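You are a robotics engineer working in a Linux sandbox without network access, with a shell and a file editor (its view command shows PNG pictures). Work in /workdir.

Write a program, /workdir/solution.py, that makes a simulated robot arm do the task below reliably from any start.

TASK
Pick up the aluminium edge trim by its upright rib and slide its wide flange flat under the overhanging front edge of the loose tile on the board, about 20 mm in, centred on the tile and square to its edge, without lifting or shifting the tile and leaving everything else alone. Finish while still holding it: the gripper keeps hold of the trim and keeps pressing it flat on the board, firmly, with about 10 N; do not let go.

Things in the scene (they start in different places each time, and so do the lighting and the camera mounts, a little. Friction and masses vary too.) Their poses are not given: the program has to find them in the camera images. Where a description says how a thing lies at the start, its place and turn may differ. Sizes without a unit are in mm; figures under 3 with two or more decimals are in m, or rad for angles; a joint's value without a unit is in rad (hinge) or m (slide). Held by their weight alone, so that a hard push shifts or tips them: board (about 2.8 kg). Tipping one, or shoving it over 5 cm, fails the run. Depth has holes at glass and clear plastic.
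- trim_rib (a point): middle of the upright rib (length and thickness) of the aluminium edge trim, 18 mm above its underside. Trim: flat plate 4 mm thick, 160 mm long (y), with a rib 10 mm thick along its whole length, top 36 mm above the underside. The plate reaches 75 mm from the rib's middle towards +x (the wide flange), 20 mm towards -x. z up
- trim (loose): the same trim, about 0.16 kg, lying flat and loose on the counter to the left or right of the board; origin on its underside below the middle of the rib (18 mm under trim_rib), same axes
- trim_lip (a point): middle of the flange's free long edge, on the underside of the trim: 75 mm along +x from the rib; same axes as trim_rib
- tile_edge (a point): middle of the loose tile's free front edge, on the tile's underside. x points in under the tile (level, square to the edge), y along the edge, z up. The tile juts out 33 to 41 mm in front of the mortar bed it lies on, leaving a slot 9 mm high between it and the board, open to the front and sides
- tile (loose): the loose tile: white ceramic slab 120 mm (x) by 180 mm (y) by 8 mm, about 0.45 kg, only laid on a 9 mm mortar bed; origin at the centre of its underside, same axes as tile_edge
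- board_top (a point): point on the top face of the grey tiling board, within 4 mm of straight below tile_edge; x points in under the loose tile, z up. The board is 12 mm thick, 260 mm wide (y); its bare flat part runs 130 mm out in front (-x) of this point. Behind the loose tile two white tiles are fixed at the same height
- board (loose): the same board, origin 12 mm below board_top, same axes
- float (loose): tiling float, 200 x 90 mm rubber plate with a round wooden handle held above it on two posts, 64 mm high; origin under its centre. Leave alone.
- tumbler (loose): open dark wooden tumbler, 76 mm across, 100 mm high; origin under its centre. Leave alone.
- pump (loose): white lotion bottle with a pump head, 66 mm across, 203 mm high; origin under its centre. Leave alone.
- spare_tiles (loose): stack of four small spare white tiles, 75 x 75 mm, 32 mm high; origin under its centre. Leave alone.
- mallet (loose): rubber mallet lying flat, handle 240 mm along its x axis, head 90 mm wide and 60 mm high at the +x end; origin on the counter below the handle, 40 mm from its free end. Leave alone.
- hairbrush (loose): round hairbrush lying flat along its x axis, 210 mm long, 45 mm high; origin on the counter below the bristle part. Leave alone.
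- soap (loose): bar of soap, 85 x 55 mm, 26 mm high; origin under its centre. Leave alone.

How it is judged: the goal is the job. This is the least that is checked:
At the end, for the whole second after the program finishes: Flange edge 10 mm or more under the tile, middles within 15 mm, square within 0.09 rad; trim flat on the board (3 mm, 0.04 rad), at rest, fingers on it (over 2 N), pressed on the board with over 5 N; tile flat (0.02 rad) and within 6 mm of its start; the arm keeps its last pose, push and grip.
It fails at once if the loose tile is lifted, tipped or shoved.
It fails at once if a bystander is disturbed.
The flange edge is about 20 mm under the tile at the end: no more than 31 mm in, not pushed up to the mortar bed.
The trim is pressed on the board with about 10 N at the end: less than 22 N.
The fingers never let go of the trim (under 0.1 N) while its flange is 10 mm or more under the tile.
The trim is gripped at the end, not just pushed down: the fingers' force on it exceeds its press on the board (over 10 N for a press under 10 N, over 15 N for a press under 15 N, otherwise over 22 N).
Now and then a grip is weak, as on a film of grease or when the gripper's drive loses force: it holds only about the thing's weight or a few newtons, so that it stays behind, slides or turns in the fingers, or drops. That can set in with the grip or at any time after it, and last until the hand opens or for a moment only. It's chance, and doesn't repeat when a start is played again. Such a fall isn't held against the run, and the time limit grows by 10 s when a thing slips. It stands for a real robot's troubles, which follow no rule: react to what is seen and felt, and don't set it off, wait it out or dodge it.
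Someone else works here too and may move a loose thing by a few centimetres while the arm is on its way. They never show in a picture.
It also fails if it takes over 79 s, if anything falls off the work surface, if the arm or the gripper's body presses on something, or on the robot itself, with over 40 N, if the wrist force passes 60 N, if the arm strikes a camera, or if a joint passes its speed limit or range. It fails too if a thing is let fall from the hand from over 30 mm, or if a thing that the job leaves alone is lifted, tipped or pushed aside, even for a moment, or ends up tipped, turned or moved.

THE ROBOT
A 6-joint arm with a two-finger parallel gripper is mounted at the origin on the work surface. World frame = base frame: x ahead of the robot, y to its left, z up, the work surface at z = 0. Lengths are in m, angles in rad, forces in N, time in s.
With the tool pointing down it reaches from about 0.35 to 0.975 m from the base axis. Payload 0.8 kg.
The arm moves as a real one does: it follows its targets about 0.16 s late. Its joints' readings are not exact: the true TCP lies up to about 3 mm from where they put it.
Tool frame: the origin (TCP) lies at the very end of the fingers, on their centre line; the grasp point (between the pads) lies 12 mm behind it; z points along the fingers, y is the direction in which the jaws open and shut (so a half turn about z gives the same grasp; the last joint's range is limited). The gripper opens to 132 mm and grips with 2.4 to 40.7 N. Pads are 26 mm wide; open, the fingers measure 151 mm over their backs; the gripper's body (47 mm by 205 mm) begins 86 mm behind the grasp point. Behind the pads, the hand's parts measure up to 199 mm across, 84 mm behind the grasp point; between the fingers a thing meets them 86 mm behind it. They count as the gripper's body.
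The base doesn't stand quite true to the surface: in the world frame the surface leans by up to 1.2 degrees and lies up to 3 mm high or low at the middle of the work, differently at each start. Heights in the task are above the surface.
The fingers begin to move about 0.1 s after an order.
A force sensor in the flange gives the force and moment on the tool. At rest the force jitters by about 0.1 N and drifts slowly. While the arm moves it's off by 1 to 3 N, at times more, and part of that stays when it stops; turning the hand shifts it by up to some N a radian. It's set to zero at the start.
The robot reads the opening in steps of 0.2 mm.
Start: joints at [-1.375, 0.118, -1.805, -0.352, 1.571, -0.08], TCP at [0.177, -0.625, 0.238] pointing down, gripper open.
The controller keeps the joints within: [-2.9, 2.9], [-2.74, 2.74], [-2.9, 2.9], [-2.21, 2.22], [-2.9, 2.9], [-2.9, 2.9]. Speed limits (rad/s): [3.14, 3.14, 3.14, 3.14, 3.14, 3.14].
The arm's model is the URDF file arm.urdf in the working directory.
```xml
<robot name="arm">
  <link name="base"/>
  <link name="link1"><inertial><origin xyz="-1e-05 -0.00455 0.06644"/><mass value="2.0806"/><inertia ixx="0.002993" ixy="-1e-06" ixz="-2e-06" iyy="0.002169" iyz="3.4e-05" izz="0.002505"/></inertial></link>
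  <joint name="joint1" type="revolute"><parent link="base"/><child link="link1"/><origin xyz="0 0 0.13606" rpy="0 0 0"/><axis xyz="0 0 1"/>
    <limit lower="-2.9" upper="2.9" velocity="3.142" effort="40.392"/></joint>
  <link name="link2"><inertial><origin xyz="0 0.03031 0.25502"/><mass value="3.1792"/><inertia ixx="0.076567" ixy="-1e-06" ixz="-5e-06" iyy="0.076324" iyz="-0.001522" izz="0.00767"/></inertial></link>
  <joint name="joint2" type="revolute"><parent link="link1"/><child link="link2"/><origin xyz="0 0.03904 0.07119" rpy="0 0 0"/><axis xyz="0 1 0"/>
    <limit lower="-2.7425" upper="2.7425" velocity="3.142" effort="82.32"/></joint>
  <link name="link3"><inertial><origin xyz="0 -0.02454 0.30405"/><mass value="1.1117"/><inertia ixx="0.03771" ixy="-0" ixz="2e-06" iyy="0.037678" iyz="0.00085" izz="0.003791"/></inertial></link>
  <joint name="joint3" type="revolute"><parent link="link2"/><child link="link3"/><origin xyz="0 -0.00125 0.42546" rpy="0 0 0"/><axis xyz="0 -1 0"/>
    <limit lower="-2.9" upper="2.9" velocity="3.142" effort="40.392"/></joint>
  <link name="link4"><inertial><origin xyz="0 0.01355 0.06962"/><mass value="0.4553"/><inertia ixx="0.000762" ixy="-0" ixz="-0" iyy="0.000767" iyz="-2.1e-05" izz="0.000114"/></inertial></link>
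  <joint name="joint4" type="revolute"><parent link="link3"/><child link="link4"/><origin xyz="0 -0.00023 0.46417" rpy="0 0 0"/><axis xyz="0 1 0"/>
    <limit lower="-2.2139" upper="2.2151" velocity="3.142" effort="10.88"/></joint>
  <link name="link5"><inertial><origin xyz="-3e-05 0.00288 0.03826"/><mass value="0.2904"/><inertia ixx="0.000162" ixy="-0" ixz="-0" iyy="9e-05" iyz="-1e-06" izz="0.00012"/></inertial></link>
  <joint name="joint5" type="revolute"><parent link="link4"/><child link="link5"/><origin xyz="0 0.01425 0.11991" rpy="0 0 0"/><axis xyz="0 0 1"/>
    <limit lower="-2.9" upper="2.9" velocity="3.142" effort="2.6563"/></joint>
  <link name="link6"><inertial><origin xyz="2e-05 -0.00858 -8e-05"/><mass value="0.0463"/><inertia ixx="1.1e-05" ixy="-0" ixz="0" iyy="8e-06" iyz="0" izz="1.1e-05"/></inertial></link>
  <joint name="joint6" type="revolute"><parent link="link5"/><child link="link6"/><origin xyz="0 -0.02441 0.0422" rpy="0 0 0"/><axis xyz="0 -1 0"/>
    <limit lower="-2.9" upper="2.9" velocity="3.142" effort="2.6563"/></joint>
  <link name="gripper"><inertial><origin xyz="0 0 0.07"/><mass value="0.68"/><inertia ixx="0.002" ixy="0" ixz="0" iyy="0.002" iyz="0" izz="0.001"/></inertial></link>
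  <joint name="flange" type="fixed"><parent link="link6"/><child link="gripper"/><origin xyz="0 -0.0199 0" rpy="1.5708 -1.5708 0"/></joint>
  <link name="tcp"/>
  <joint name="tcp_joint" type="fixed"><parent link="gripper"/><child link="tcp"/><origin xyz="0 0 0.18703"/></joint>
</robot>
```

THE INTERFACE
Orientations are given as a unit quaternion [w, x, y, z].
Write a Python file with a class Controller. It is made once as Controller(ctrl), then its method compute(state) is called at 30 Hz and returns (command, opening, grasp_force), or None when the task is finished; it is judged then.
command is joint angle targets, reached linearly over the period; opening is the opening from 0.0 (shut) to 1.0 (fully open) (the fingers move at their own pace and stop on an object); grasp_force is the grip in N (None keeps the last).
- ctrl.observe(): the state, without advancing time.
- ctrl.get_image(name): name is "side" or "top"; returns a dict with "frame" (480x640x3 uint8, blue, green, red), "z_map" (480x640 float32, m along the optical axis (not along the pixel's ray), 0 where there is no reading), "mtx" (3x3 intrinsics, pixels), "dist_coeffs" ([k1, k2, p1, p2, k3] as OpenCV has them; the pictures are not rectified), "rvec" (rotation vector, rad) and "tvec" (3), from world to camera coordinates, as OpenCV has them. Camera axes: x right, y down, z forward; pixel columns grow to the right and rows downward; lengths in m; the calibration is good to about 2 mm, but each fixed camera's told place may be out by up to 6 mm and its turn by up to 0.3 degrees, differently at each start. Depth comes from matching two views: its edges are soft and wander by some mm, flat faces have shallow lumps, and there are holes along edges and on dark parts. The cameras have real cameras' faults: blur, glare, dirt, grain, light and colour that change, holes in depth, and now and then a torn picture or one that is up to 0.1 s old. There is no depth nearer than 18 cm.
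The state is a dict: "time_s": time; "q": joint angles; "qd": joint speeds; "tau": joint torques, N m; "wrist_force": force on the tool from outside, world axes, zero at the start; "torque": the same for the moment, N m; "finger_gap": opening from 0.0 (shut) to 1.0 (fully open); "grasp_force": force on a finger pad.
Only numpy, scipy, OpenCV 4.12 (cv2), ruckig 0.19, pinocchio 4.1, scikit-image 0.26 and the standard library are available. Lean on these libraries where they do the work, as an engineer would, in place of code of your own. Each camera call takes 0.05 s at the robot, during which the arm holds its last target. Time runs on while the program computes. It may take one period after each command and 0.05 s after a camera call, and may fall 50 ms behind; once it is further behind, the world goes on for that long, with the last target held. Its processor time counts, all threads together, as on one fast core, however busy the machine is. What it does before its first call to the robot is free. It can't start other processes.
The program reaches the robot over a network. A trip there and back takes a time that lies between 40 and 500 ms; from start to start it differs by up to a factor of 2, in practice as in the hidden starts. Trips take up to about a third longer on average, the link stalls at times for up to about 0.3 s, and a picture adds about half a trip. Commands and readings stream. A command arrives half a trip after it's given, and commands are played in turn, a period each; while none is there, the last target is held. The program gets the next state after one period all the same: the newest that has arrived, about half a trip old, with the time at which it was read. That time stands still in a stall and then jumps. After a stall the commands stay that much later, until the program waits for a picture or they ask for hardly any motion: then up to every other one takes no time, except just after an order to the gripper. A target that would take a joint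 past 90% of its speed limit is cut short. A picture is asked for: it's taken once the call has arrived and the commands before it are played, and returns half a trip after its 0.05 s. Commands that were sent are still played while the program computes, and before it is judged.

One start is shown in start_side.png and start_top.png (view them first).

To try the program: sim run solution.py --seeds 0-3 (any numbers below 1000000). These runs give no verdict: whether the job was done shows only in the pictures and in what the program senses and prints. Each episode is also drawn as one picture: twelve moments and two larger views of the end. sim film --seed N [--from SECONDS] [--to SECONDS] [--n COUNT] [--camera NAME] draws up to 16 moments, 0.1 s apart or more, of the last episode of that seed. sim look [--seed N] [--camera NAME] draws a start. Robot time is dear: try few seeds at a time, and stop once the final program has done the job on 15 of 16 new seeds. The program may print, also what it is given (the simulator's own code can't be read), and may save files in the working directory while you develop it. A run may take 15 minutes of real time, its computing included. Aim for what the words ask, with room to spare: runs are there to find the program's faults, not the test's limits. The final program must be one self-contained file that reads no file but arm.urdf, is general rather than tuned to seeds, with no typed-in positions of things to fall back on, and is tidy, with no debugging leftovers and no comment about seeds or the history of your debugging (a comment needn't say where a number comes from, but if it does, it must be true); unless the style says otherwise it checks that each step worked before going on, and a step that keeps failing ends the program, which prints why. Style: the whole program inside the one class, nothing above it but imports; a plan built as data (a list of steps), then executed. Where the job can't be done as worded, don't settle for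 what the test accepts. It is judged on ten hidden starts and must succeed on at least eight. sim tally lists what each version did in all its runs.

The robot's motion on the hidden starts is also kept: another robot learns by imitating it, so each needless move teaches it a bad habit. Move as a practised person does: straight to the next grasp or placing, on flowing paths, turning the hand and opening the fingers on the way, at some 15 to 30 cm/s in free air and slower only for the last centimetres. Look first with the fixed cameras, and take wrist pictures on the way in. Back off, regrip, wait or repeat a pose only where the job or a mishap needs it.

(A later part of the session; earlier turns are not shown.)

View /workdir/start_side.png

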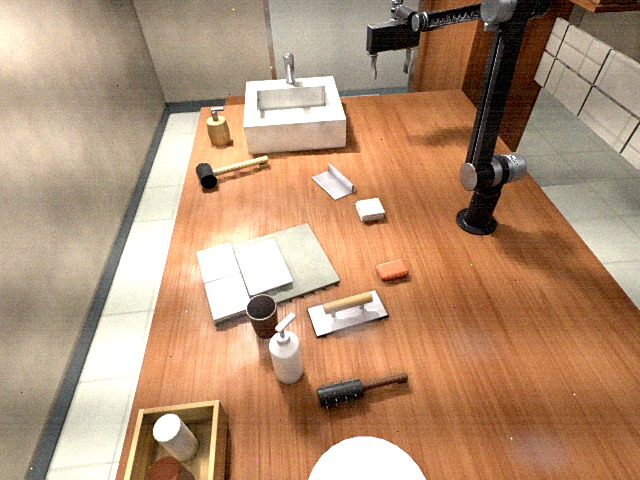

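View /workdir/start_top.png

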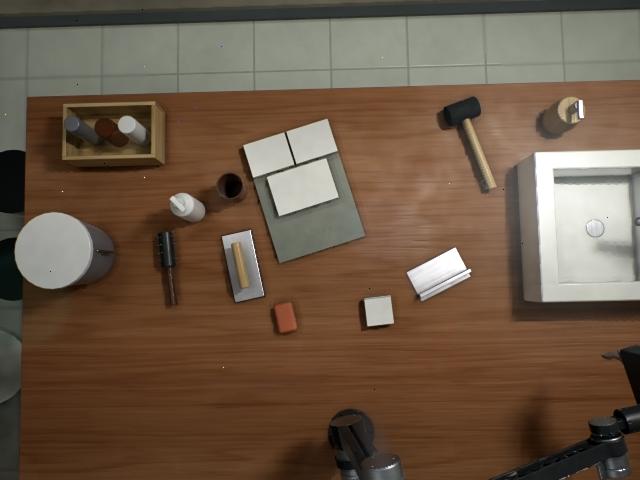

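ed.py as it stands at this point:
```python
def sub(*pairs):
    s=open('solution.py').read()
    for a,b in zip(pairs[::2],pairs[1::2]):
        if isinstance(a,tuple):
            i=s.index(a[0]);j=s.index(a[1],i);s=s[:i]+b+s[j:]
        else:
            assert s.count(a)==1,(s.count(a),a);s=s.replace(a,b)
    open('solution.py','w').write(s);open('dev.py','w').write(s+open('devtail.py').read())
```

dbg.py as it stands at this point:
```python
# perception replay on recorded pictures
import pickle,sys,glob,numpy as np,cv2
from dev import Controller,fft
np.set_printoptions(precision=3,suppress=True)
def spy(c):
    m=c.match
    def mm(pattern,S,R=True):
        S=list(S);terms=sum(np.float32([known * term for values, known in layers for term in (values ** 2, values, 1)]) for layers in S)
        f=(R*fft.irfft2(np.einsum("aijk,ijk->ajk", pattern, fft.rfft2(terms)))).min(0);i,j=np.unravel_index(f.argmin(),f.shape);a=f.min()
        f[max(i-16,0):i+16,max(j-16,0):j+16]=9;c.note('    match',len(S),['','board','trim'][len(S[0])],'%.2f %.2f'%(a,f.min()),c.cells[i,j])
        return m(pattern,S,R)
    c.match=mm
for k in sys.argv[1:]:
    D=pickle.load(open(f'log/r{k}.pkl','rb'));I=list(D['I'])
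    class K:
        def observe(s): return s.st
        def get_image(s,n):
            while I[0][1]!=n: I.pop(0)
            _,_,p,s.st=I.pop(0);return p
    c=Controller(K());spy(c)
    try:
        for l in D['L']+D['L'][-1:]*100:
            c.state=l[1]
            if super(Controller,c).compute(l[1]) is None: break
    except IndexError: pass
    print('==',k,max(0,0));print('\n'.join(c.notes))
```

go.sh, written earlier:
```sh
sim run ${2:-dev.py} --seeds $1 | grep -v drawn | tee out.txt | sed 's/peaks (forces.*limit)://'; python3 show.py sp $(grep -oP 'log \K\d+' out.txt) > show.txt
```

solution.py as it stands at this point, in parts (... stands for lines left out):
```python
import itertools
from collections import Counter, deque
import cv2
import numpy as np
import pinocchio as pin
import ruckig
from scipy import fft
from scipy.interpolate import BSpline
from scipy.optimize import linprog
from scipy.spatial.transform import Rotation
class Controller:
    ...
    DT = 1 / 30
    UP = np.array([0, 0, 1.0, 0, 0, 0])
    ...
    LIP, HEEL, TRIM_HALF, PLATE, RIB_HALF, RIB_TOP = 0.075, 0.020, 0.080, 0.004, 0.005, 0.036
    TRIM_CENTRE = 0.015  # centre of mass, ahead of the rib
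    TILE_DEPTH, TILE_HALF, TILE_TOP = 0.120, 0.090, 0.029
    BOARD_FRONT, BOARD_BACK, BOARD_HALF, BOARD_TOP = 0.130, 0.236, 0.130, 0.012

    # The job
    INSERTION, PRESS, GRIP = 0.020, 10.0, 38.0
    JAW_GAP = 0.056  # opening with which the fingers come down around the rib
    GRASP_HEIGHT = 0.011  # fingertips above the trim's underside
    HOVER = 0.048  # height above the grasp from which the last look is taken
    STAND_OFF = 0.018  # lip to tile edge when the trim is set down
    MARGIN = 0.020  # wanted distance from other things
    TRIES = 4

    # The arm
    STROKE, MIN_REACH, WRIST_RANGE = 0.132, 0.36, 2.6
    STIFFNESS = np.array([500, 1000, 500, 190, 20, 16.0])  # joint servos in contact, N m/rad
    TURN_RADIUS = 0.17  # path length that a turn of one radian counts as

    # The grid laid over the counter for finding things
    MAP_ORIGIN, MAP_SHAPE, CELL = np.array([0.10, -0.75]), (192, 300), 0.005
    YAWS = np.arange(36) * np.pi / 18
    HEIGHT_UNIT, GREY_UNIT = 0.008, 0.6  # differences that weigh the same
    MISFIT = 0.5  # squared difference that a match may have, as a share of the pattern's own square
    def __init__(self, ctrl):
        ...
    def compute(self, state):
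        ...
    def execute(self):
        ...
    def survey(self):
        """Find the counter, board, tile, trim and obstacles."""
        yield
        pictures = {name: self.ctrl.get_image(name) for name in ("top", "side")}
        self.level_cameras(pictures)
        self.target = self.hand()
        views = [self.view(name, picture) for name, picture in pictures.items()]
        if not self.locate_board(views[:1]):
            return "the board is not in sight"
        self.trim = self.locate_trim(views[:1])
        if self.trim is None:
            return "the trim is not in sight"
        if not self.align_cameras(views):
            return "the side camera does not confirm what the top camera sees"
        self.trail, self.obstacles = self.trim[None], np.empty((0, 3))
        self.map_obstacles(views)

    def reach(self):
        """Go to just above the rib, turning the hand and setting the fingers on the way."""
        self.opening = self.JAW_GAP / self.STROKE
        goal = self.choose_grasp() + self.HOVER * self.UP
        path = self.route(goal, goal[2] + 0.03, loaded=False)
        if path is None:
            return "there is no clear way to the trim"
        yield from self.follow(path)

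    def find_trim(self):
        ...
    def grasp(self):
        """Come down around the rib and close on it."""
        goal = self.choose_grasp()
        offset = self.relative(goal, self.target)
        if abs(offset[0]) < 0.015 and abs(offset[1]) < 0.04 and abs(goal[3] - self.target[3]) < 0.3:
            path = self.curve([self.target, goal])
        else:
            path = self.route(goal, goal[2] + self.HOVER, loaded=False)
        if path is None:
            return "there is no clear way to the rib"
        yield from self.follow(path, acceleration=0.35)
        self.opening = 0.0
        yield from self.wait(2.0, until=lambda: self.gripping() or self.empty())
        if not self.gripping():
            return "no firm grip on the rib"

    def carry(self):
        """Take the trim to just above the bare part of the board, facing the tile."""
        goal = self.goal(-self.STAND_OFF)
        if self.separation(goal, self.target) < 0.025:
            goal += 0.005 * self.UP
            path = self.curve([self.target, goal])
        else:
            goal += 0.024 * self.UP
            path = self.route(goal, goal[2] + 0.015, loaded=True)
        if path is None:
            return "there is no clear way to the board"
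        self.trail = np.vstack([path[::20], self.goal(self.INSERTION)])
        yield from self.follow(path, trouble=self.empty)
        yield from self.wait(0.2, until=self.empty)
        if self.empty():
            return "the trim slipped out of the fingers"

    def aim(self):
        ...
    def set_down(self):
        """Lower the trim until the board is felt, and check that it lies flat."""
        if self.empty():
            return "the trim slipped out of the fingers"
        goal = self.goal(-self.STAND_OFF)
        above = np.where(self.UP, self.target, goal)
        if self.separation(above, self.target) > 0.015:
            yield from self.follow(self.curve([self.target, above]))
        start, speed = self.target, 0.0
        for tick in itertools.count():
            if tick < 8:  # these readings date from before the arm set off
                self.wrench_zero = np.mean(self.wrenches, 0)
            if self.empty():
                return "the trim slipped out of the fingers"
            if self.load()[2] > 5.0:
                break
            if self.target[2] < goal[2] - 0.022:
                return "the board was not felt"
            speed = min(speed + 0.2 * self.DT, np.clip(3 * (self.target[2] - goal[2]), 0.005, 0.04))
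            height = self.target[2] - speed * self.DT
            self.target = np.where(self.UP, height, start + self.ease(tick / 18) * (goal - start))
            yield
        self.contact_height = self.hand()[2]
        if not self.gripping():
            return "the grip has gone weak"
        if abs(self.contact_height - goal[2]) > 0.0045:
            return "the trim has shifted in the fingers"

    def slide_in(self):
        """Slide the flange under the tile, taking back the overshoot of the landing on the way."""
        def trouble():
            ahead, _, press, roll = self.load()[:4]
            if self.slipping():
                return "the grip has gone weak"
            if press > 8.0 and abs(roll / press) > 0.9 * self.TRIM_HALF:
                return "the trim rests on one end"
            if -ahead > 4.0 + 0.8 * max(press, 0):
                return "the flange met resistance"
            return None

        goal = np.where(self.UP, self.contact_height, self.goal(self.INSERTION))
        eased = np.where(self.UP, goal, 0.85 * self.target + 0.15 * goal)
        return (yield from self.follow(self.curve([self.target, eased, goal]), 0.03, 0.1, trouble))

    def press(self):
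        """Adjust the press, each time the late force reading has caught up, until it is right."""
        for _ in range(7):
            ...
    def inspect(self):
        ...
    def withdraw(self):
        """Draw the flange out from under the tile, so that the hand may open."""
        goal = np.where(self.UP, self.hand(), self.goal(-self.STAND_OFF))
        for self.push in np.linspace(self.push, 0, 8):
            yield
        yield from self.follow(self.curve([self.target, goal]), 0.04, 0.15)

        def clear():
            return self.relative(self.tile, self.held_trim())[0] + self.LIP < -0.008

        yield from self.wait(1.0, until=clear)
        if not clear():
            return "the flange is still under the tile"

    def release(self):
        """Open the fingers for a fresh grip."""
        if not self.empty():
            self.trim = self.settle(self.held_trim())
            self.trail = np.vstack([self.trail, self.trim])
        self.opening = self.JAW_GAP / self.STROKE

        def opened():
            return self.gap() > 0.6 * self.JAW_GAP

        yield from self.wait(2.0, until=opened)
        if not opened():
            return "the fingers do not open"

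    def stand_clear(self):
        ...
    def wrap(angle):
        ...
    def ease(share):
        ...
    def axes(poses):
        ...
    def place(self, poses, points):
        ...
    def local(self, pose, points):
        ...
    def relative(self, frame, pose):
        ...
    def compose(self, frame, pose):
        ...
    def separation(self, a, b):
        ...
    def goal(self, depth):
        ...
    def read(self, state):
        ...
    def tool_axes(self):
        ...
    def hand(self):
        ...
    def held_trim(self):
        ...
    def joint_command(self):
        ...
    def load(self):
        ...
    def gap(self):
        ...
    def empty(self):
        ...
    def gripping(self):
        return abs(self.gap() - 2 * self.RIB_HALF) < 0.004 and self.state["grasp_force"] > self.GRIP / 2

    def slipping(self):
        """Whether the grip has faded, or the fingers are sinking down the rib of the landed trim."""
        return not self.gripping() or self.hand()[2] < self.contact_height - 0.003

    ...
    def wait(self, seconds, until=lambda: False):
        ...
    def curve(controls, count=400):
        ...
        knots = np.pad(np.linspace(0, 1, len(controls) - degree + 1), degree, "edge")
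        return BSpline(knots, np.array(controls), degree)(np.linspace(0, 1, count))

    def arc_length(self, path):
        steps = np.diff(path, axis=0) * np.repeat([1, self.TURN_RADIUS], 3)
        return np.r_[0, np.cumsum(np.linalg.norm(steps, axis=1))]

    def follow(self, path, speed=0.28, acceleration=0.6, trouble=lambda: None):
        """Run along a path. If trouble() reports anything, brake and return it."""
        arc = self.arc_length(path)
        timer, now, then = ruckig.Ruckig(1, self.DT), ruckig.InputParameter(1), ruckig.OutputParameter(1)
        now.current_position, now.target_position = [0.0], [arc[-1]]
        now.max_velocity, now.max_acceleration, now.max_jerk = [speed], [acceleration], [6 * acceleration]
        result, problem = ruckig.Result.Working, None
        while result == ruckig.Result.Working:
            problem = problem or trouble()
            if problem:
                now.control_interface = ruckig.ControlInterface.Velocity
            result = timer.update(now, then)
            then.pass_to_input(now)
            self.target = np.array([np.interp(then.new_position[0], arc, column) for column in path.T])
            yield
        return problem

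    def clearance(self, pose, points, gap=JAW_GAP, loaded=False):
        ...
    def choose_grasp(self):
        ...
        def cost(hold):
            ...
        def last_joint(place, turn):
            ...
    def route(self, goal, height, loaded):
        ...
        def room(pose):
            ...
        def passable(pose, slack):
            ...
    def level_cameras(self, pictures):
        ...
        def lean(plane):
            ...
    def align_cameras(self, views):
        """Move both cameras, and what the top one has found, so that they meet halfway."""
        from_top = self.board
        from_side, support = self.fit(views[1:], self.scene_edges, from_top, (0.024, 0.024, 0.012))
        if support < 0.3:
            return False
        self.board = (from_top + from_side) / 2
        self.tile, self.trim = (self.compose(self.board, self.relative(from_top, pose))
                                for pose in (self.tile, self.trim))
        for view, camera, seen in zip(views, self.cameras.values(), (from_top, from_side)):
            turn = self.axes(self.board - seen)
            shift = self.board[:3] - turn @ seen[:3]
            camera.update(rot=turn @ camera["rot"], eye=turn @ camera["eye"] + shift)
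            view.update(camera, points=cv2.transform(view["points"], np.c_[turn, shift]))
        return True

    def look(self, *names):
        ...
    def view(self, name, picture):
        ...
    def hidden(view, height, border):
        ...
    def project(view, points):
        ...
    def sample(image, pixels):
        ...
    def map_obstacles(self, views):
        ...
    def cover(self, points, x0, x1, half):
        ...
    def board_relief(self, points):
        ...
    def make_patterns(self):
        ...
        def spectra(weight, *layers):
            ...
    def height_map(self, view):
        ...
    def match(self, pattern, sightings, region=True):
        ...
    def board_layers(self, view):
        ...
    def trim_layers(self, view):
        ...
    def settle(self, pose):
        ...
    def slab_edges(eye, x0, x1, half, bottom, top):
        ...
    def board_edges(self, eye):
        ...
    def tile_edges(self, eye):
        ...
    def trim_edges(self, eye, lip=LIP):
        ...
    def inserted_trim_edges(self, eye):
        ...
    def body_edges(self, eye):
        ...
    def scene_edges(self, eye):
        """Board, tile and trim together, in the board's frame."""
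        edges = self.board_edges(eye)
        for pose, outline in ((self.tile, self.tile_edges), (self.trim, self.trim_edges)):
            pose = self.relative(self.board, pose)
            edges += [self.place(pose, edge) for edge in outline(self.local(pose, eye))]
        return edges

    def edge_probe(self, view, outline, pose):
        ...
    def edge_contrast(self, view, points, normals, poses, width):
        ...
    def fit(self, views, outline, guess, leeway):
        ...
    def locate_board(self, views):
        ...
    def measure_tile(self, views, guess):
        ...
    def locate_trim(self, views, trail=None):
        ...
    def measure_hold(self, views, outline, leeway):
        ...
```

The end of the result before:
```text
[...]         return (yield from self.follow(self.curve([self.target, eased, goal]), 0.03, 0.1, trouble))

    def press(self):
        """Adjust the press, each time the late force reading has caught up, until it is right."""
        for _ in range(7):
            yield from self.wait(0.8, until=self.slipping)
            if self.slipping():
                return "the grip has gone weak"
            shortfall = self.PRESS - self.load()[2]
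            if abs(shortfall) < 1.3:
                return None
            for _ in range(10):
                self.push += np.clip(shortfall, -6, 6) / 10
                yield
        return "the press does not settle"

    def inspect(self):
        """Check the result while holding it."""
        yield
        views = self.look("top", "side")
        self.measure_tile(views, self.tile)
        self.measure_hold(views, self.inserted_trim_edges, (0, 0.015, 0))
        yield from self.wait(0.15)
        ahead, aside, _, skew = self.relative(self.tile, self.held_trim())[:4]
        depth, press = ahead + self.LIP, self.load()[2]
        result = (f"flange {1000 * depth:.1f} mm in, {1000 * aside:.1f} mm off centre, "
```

```bash
cd /workdir; python3 - <<'E'
from ed import sub
sub(('        if not self.locate_board(views[:1]):','        self.trail, self.obstacles'),'''        if not (self.locate_board(views[:1]) or self.locate_board(views)):
            return "the board is not in sight"
        self.trim = self.locate_trim(views[:1])
        if not self.align_cameras(views):
            return "the side camera does not confirm what the top camera sees"
        self.trim = self.locate_trim(views)
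        if self.trim is None:
            return "the trim is not in sight"
''',
'''        """Move both cameras, and what the top one has found, so that they meet halfway."""''','''        """Move both cameras so that they see the scene in the same place, halfway between."""''',
'''        self.tile, self.trim = (self.compose(self.board, self.relative(from_top, pose))
                                for pose in (self.tile, self.trim))
''','''        self.tile = self.compose(self.board, self.relative(from_top, self.tile))
''',
'''            pose = self.relative(self.board, pose)
            edges += [''','''            if pose is not None:
                pose = self.relative(self.board, pose)
                edges += [''',
'GRASP_HEIGHT = 0.011','GRASP_HEIGHT = 0.009','HOVER = 0.048','HOVER = 0.050',
'''    TURN_RADIUS''','''    DRAG = 0.002  # how far friction leaves the hand behind its target when it slides the trim
    TURN_RADIUS''',
'''        yield from self.wait(2.0, until=lambda: self.gripping() or self.empty())
        if not self.gripping():
            return "no firm grip on the rib"
''','''        yield from self.wait(2.0, until=lambda: self.gap() < 3 * self.RIB_HALF)
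        yield from self.wait(0.6, until=lambda: self.gripping() or self.empty())
        if not self.gripping():
            return "no firm grip on the rib"
        self.hold[2] = self.local(self.trim, self.hand()[:3])[2]
''',
'goal += 0.024 * self.UP','goal += 0.023 * self.UP',
'''        if self.separation(above, self.target) > 0.015:
            yield from self.follow(self.curve([self.target, above]))
''','''        if self.separation(above, self.target) > 0.02:  # too far to make up on the way down
            yield from self.follow(self.curve([self.target, above]))
            yield from self.wait(0.5)
''',
'np.clip(3 * (self.target[2] - goal[2]), 0.005, 0.04)','np.clip(4 * (self.target[2] - goal[2]), 0.005, 0.024)',
'and check that it lies flat.','and check that it meets it at the right height.',
'if abs(self.contact_height - goal[2]) > 0.0045:','if not -0.0035 < self.contact_height - goal[2] < 0.0045:',
'''        goal = np.where(self.UP, self.contact_height, self.goal(self.INSERTION))
''','''        goal = np.where(self.UP, self.contact_height, self.goal(self.INSERTION + self.DRAG))
        about_base = np.array([-goal[1], goal[0]]) / np.hypot(*goal[:2])
        goal[:2] += about_base * np.clip(about_base @ (goal - self.target)[:2], -self.DRAG, self.DRAG)
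''',
'''        return (yield from self.follow(self.curve([self.target, eased, goal]), 0.03, 0.1, trouble))''',
'''        path = self.curve([self.target, eased, goal])
        return (yield from self.follow(path, 0.03, 0.1, trouble, grounded=True))''',
'''        for self.push in np.linspace(self.push, 0, 8):
            yield
        yield from self.follow(self.curve([self.target, goal]), 0.04, 0.15)
''','''        self.push = 0.0
        yield from self.follow(self.curve([self.target, goal]), 0.04, 0.15, grounded=True)
''',
'''        if not self.empty():
            self.trim = self.settle(self.held_trim())
            self.trail = np.vstack([self.trail, self.trim])
        self.opening = self.JAW_GAP / self.STROKE
''','''        self.opening = self.JAW_GAP / self.STROKE
        if not self.empty():
            self.trim = self.settle(self.held_trim())
            self.trail = self.trim[None]
            unloaded = np.where(self.UP, self.hand()[2] + 0.001, self.target)
            yield from self.follow(self.curve([self.target, unloaded]), 0.05, 0.2)
''',
'''trouble=lambda: None):
        """Run along a path. If trouble() reports anything, brake and return it."""''','''trouble=lambda: None, grounded=False):
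        """Run along a path. If trouble() reports anything, brake and return it.

        A grounded hand is never sent higher than it is, so that it cannot lift the flange.
        """''',
'''for column in path.T])
''','''for column in path.T])
            if grounded:
                self.target[2] = min(self.target[2], self.hand()[2])
''',
'> self.GRIP / 2','> 0.9 * self.GRIP',
'self.contact_height - 0.003','self.contact_height - 0.002')
E
cat > mkf.py <<'E'
import sys
# development only: injects a fault into the gripper order at tick N of a step, once
def mk(name,tag,n,kind,dur=999):
    open(name,'w').write(open('dev.py').read()+f'''
def _fault(s,r):
    if s.fs==0 and s.tag=={tag!r} and s.n>={n}: s.fs=1;s.t0=0;print('FAULT',s.state['time_s'])
    if s.fs==1:
        s.t0+=1
        if r[1]>0 or s.t0>{dur}: s.fs=2
        else: return (r[0],0.16,r[2]) if {kind!r}=='drop' else (r[0],r[1],2.4)
    return r
Controller.FAULT=_fault
''')
mk(sys.argv[1],sys.argv[2],int(sys.argv[3]),sys.argv[4],*map(int,sys.argv[5:]))
E
python3 mkf.py f1.py carry 30 drop 7; sh go.sh 10-13 f1.py;  grep -E "==|contact|rel|hold" show.txt
```

View /workdir/pics/z.png

```text
seed 10: ran (29.39 s, 1.22 s of it while the program computed)
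   {'wrist_N': 12.88, 'joint_speed': 0.37}
  printed:
    FAULT 9.0833
    10.3 s, carry: the trim slipped out of the fingers
    16.1 s, carry: the trim slipped out of the fingers
    Done: flange 19.8 mm in, 4.3 mm off centre, -0.007 rad off square, pressed with 10.1 N
    log 15695952
seed 11: ran (20.66 s, 1.7 s of it while the program computed)
   {'wrist_N': 3.25, 'joint_speed': 0.5}
  printed:
    FAULT 9.6083
    10.6 s, carry: the trim slipped out of the fingers
    12.3 s, find_trim: the trim is not in sight, rib up
    14.5 s, find_trim: the trim is not in sight, rib up
    16.8 s, find_trim: the trim is not in sight, rib up
    Giving up, find_trim keeps failing: the trim is not in sight, rib up
    log 15686756
seed 12: ran (25.92 s, 1.01 s of it while the program computed)
   {'wrist_N': 13.47, 'joint_speed': 0.47}
  printed:
    FAULT 9.1
    10.6 s, carry: the trim slipped out of the fingers
    Done: flange 19.9 mm in, -0.3 mm off centre, -0.004 rad off square, pressed with 9.3 N
    log 15687616
seed 13: ran (27.51 s, 1.2 s of it while the program computed)
   {'wrist_N': 14.45, 'joint_speed': 0.27}; upsets: ['trim was moved 32 mm at 4.9 s']
  printed:
    FAULT 9.8833
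    11.3 s, carry: the trim slipped out of the fingers
    Done: flange 20.5 mm in, -3.2 mm off centre, -0.002 rad off square, pressed with 10.3 N
    log 15689149
4 run
== 15695952
  hold [0.     0.     0.0095 0.     0.     0.    ]
  hold [0.     0.     0.0088 0.     0.     0.    ]
  hold [0.     0.     0.0089 0.     0.     0.    ]
  hold [-0.001   0.0007  0.0089  0.      0.      0.    ]
  contact 0.9 [-1.2798 -0.6926  5.0926  0.0725  0.1053 -0.0059]
  rel [-0.0547  0.0013  0.0128 -0.007  -0.004   0.0018] [-3.1348 -0.1321 10.1291 -0.1057  0.1461 -0.0333] 0.0
  rel [-0.0552  0.0043  0.0128 -0.0069 -0.004   0.0018] [-2.9516 -0.1126 10.0576 -0.1375  0.188  -0.0565] 0.0
  hold [-0.001  -0.0028  0.0089  0.      0.      0.    ]
== 15686756
  hold [0.     0.     0.0094 0.     0.     0.    ]
== 15687616
  hold [0.     0.     0.0091 0.     0.     0.    ]
  hold [0.     0.     0.0091 0.     0.     0.    ]
  hold [-0.003  -0.003   0.0091  0.      0.      0.    ]
  contact 0.6 [-1.4055  0.0099  5.1004 -0.0501  0.0931 -0.0157]
  rel [-0.0546  0.002   0.0124 -0.0041 -0.0041  0.0025] [-3.1534 -0.3038  9.3724  0.0267  0.0374  0.0151] 0.0
  rel [-0.0551 -0.0003  0.0124 -0.0041 -0.0041  0.0026] [-3.0016 -0.2481  9.328   0.0349  0.0756  0.0137] 0.0
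  hold [-0.003  -0.0012  0.0091  0.      0.      0.    ]
== 15689149
  hold [0.     0.     0.0095 0.     0.     0.    ]
  hold [0.     0.     0.0094 0.     0.     0.    ]
  hold [ 0.0019 -0.0025  0.0094  0.      0.      0.    ]
  contact 0.0 [-0.6013  0.5659  5.0421 -0.3026  0.2034 -0.0888]
  rel [-0.0545 -0.0044  0.0119 -0.0024 -0.0033 -0.0055] [-2.8129  0.0757 10.0976 -0.2859  0.2219 -0.0424] 0.0
  rel [-0.0545 -0.0032  0.0119 -0.0024 -0.0032 -0.0055] [-2.8906  0.0113 10.2548 -0.2886  0.2137 -0.0422] 0.0
  hold [ 0.0019 -0.0037  0.0094  0.      0.      0.    ]
```

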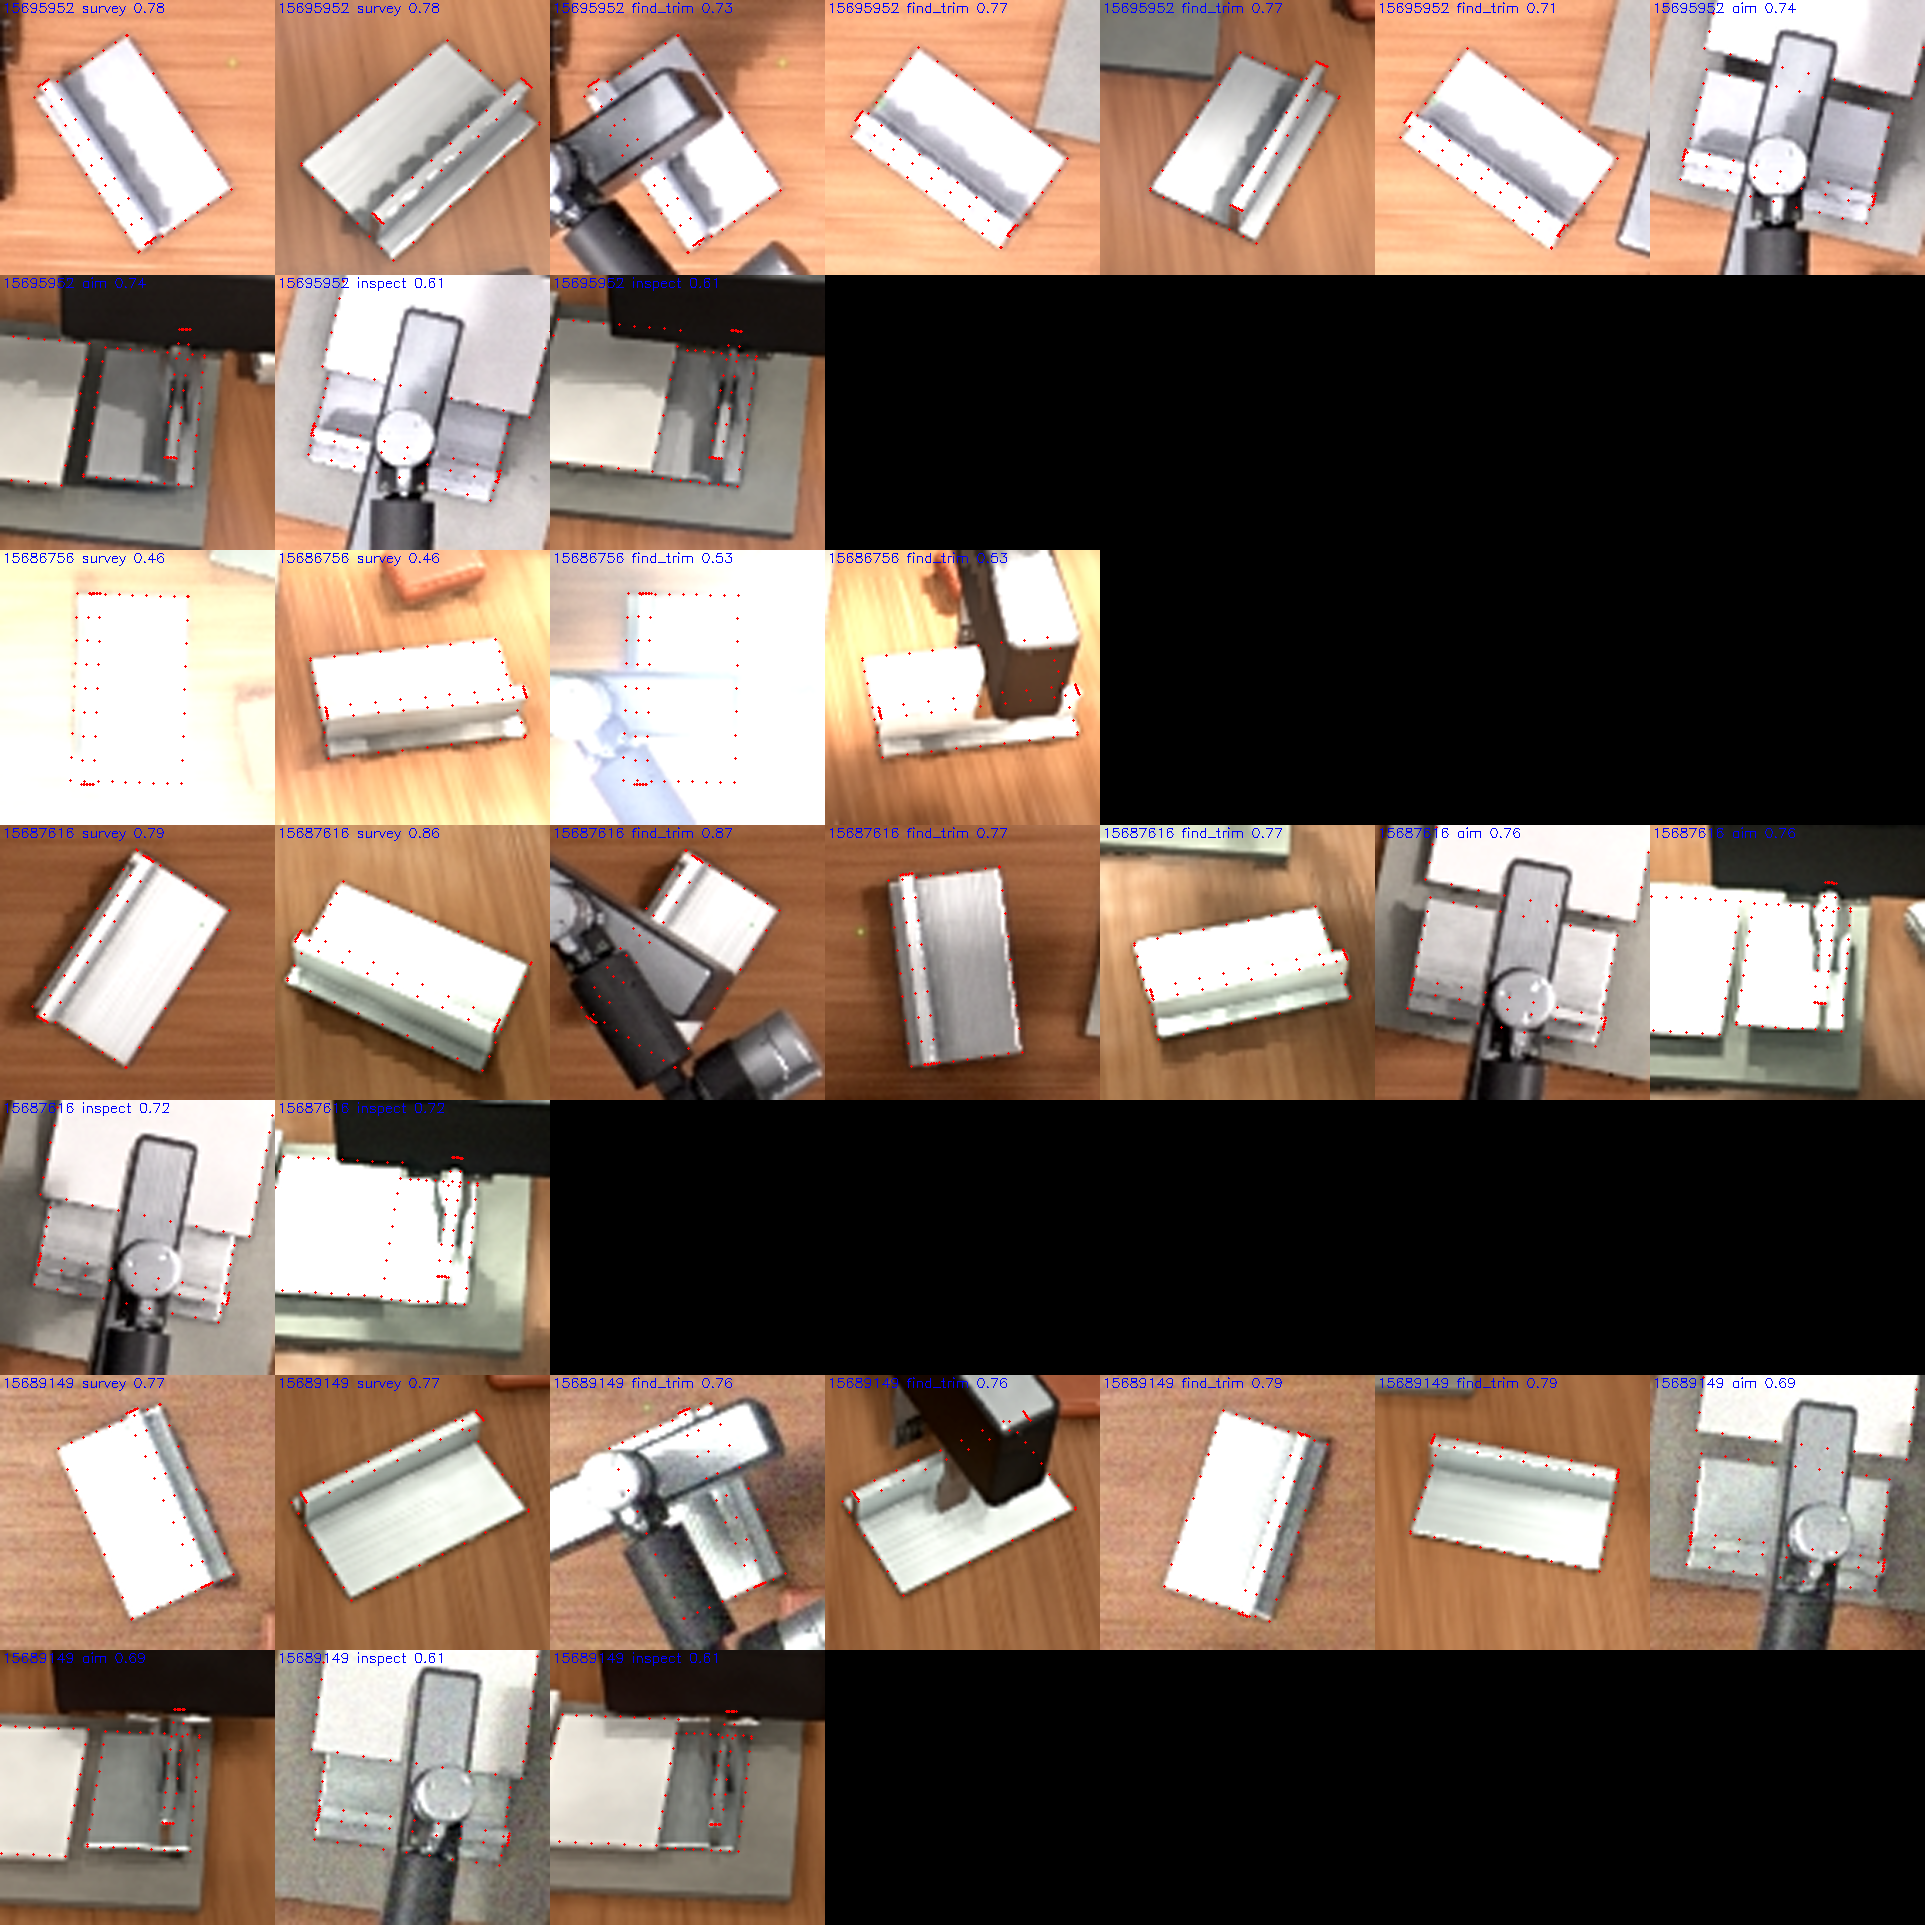

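```bash
cd /workdir; python3 dbg.py 15686756| grep -E "==|match|fit"|head -30; python3 -c "
import pickle,cv2,numpy as np
I=pickle.load(open('log/r15686756.pkl','rb'))['I'];O=[]
for i in (0,4,5):
  p=I[i][2];z=p['z_map'];v=cv2.applyColorMap(np.clip((1.55-z)*(1500 if i!=5 else 400),0,255).astype('u1'),cv2.COLORMAP_TURBO);v[z==0]=0;O.append(np.vstack([p['frame'],v]))
cv2.imwrite('pics/d.png',np.hstack(O))"; python3 show.py p 15695952
```

View /workdir/pics/d.png

View /workdir/pics/p.png

```text
== 15686756 0
    match 1 board -0.44 -0.31 [0.575 0.055 0.   ]
    fit 1 board_edges [0.573 0.047 0.    6.001 0.    0.   ] [-0.002 -0.008  0.     0.067] 0.74
    fit 1 tile_edges [0.571 0.047 0.    6.001 0.    0.   ] [-0.002  0.001  0.     0.   ] 0.67
    match 1 trim -0.36 -0.13 [0.375 0.305 0.   ]
    fit 1 trim_edges [0.376 0.302 0.    4.702 0.    0.   ] [ 0.001 -0.003  0.    -0.01 ] 0.29
    fit 1 scene_edges [0.583 0.043 0.    6.006 0.    0.   ] [ 0.01  -0.003  0.     0.005] 0.82
    match 2 trim -0.70 -0.07 [0.38 0.3  0.  ]
    fit 2 trim_edges [0.38  0.303 0.    4.68  0.    0.   ] [ 0.     0.003  0.    -0.032] 0.46
    match 1 trim -0.11 -0.02 [0.39 0.31 0.  ]
    fit 1 trim_edges [0.379 0.31  0.    4.716 0.    0.   ] [-0.011 -0.     0.     0.178] 0.43
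    match 2 board -0.86 -0.59 [0.58 0.05 0.  ]
    fit 2 board_edges [0.577 0.038 0.    6.001 0.    0.   ] [-0.003 -0.012  0.     0.067] 0.42
    fit 2 board_edges [0.579 0.044 0.    5.999 0.    0.   ] [ 0.001 -0.001  0.    -0.005] 0.43
    match 2 trim -0.28 0.00 [0.385 0.3   0.   ]
    fit 2 trim_edges [0.38  0.301 0.    4.694 0.    0.   ] [-0.005  0.001  0.    -0.018] 0.53
    match 1 trim -0.01 0.00 [0.425 0.065 0.   ]
    match 2 board -0.78 -0.62 [0.58  0.055 0.   ]
    fit 2 board_edges [0.581 0.045 0.    5.994 0.    0.   ] [ 0.001 -0.01   0.     0.06 ] 0.54
    fit 2 board_edges [0.579 0.045 0.    5.997 0.    0.   ] [ 0.001 -0.     0.    -0.007] 0.54
    fit 2 tile_edges [0.576 0.046 0.    6.004 0.    0.   ] [-0.003  0.001  0.     0.007] 0.75
    match 2 trim 0.00 0.00 [ 0.1  -0.75  0.  ]
    match 1 trim 0.00 0.00 [ 0.1  -0.75  0.  ]
    match 2 board -0.77 -0.58 [0.58 0.05 0.  ]
    fit 2 board_edges [0.581 0.045 0.    5.989 0.    0.   ] [ 0.001 -0.005  0.     0.055] 0.61
    fit 2 board_edges [0.58  0.044 0.    5.992 0.    0.   ] [ 0.001 -0.     0.    -0.005] 0.6
    fit 2 tile_edges [0.576 0.046 0.    6.001 0.    0.   ] [-0.004  0.001  0.     0.012] 0.72
    match 2 trim 0.00 0.00 [ 0.1  -0.75  0.  ]
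    match 1 trim -0.03 0.00 [0.405 0.06  0.   ]
    match 2 board -0.64 -0.47 [0.585 0.05  0.   ]
== 15695952
```

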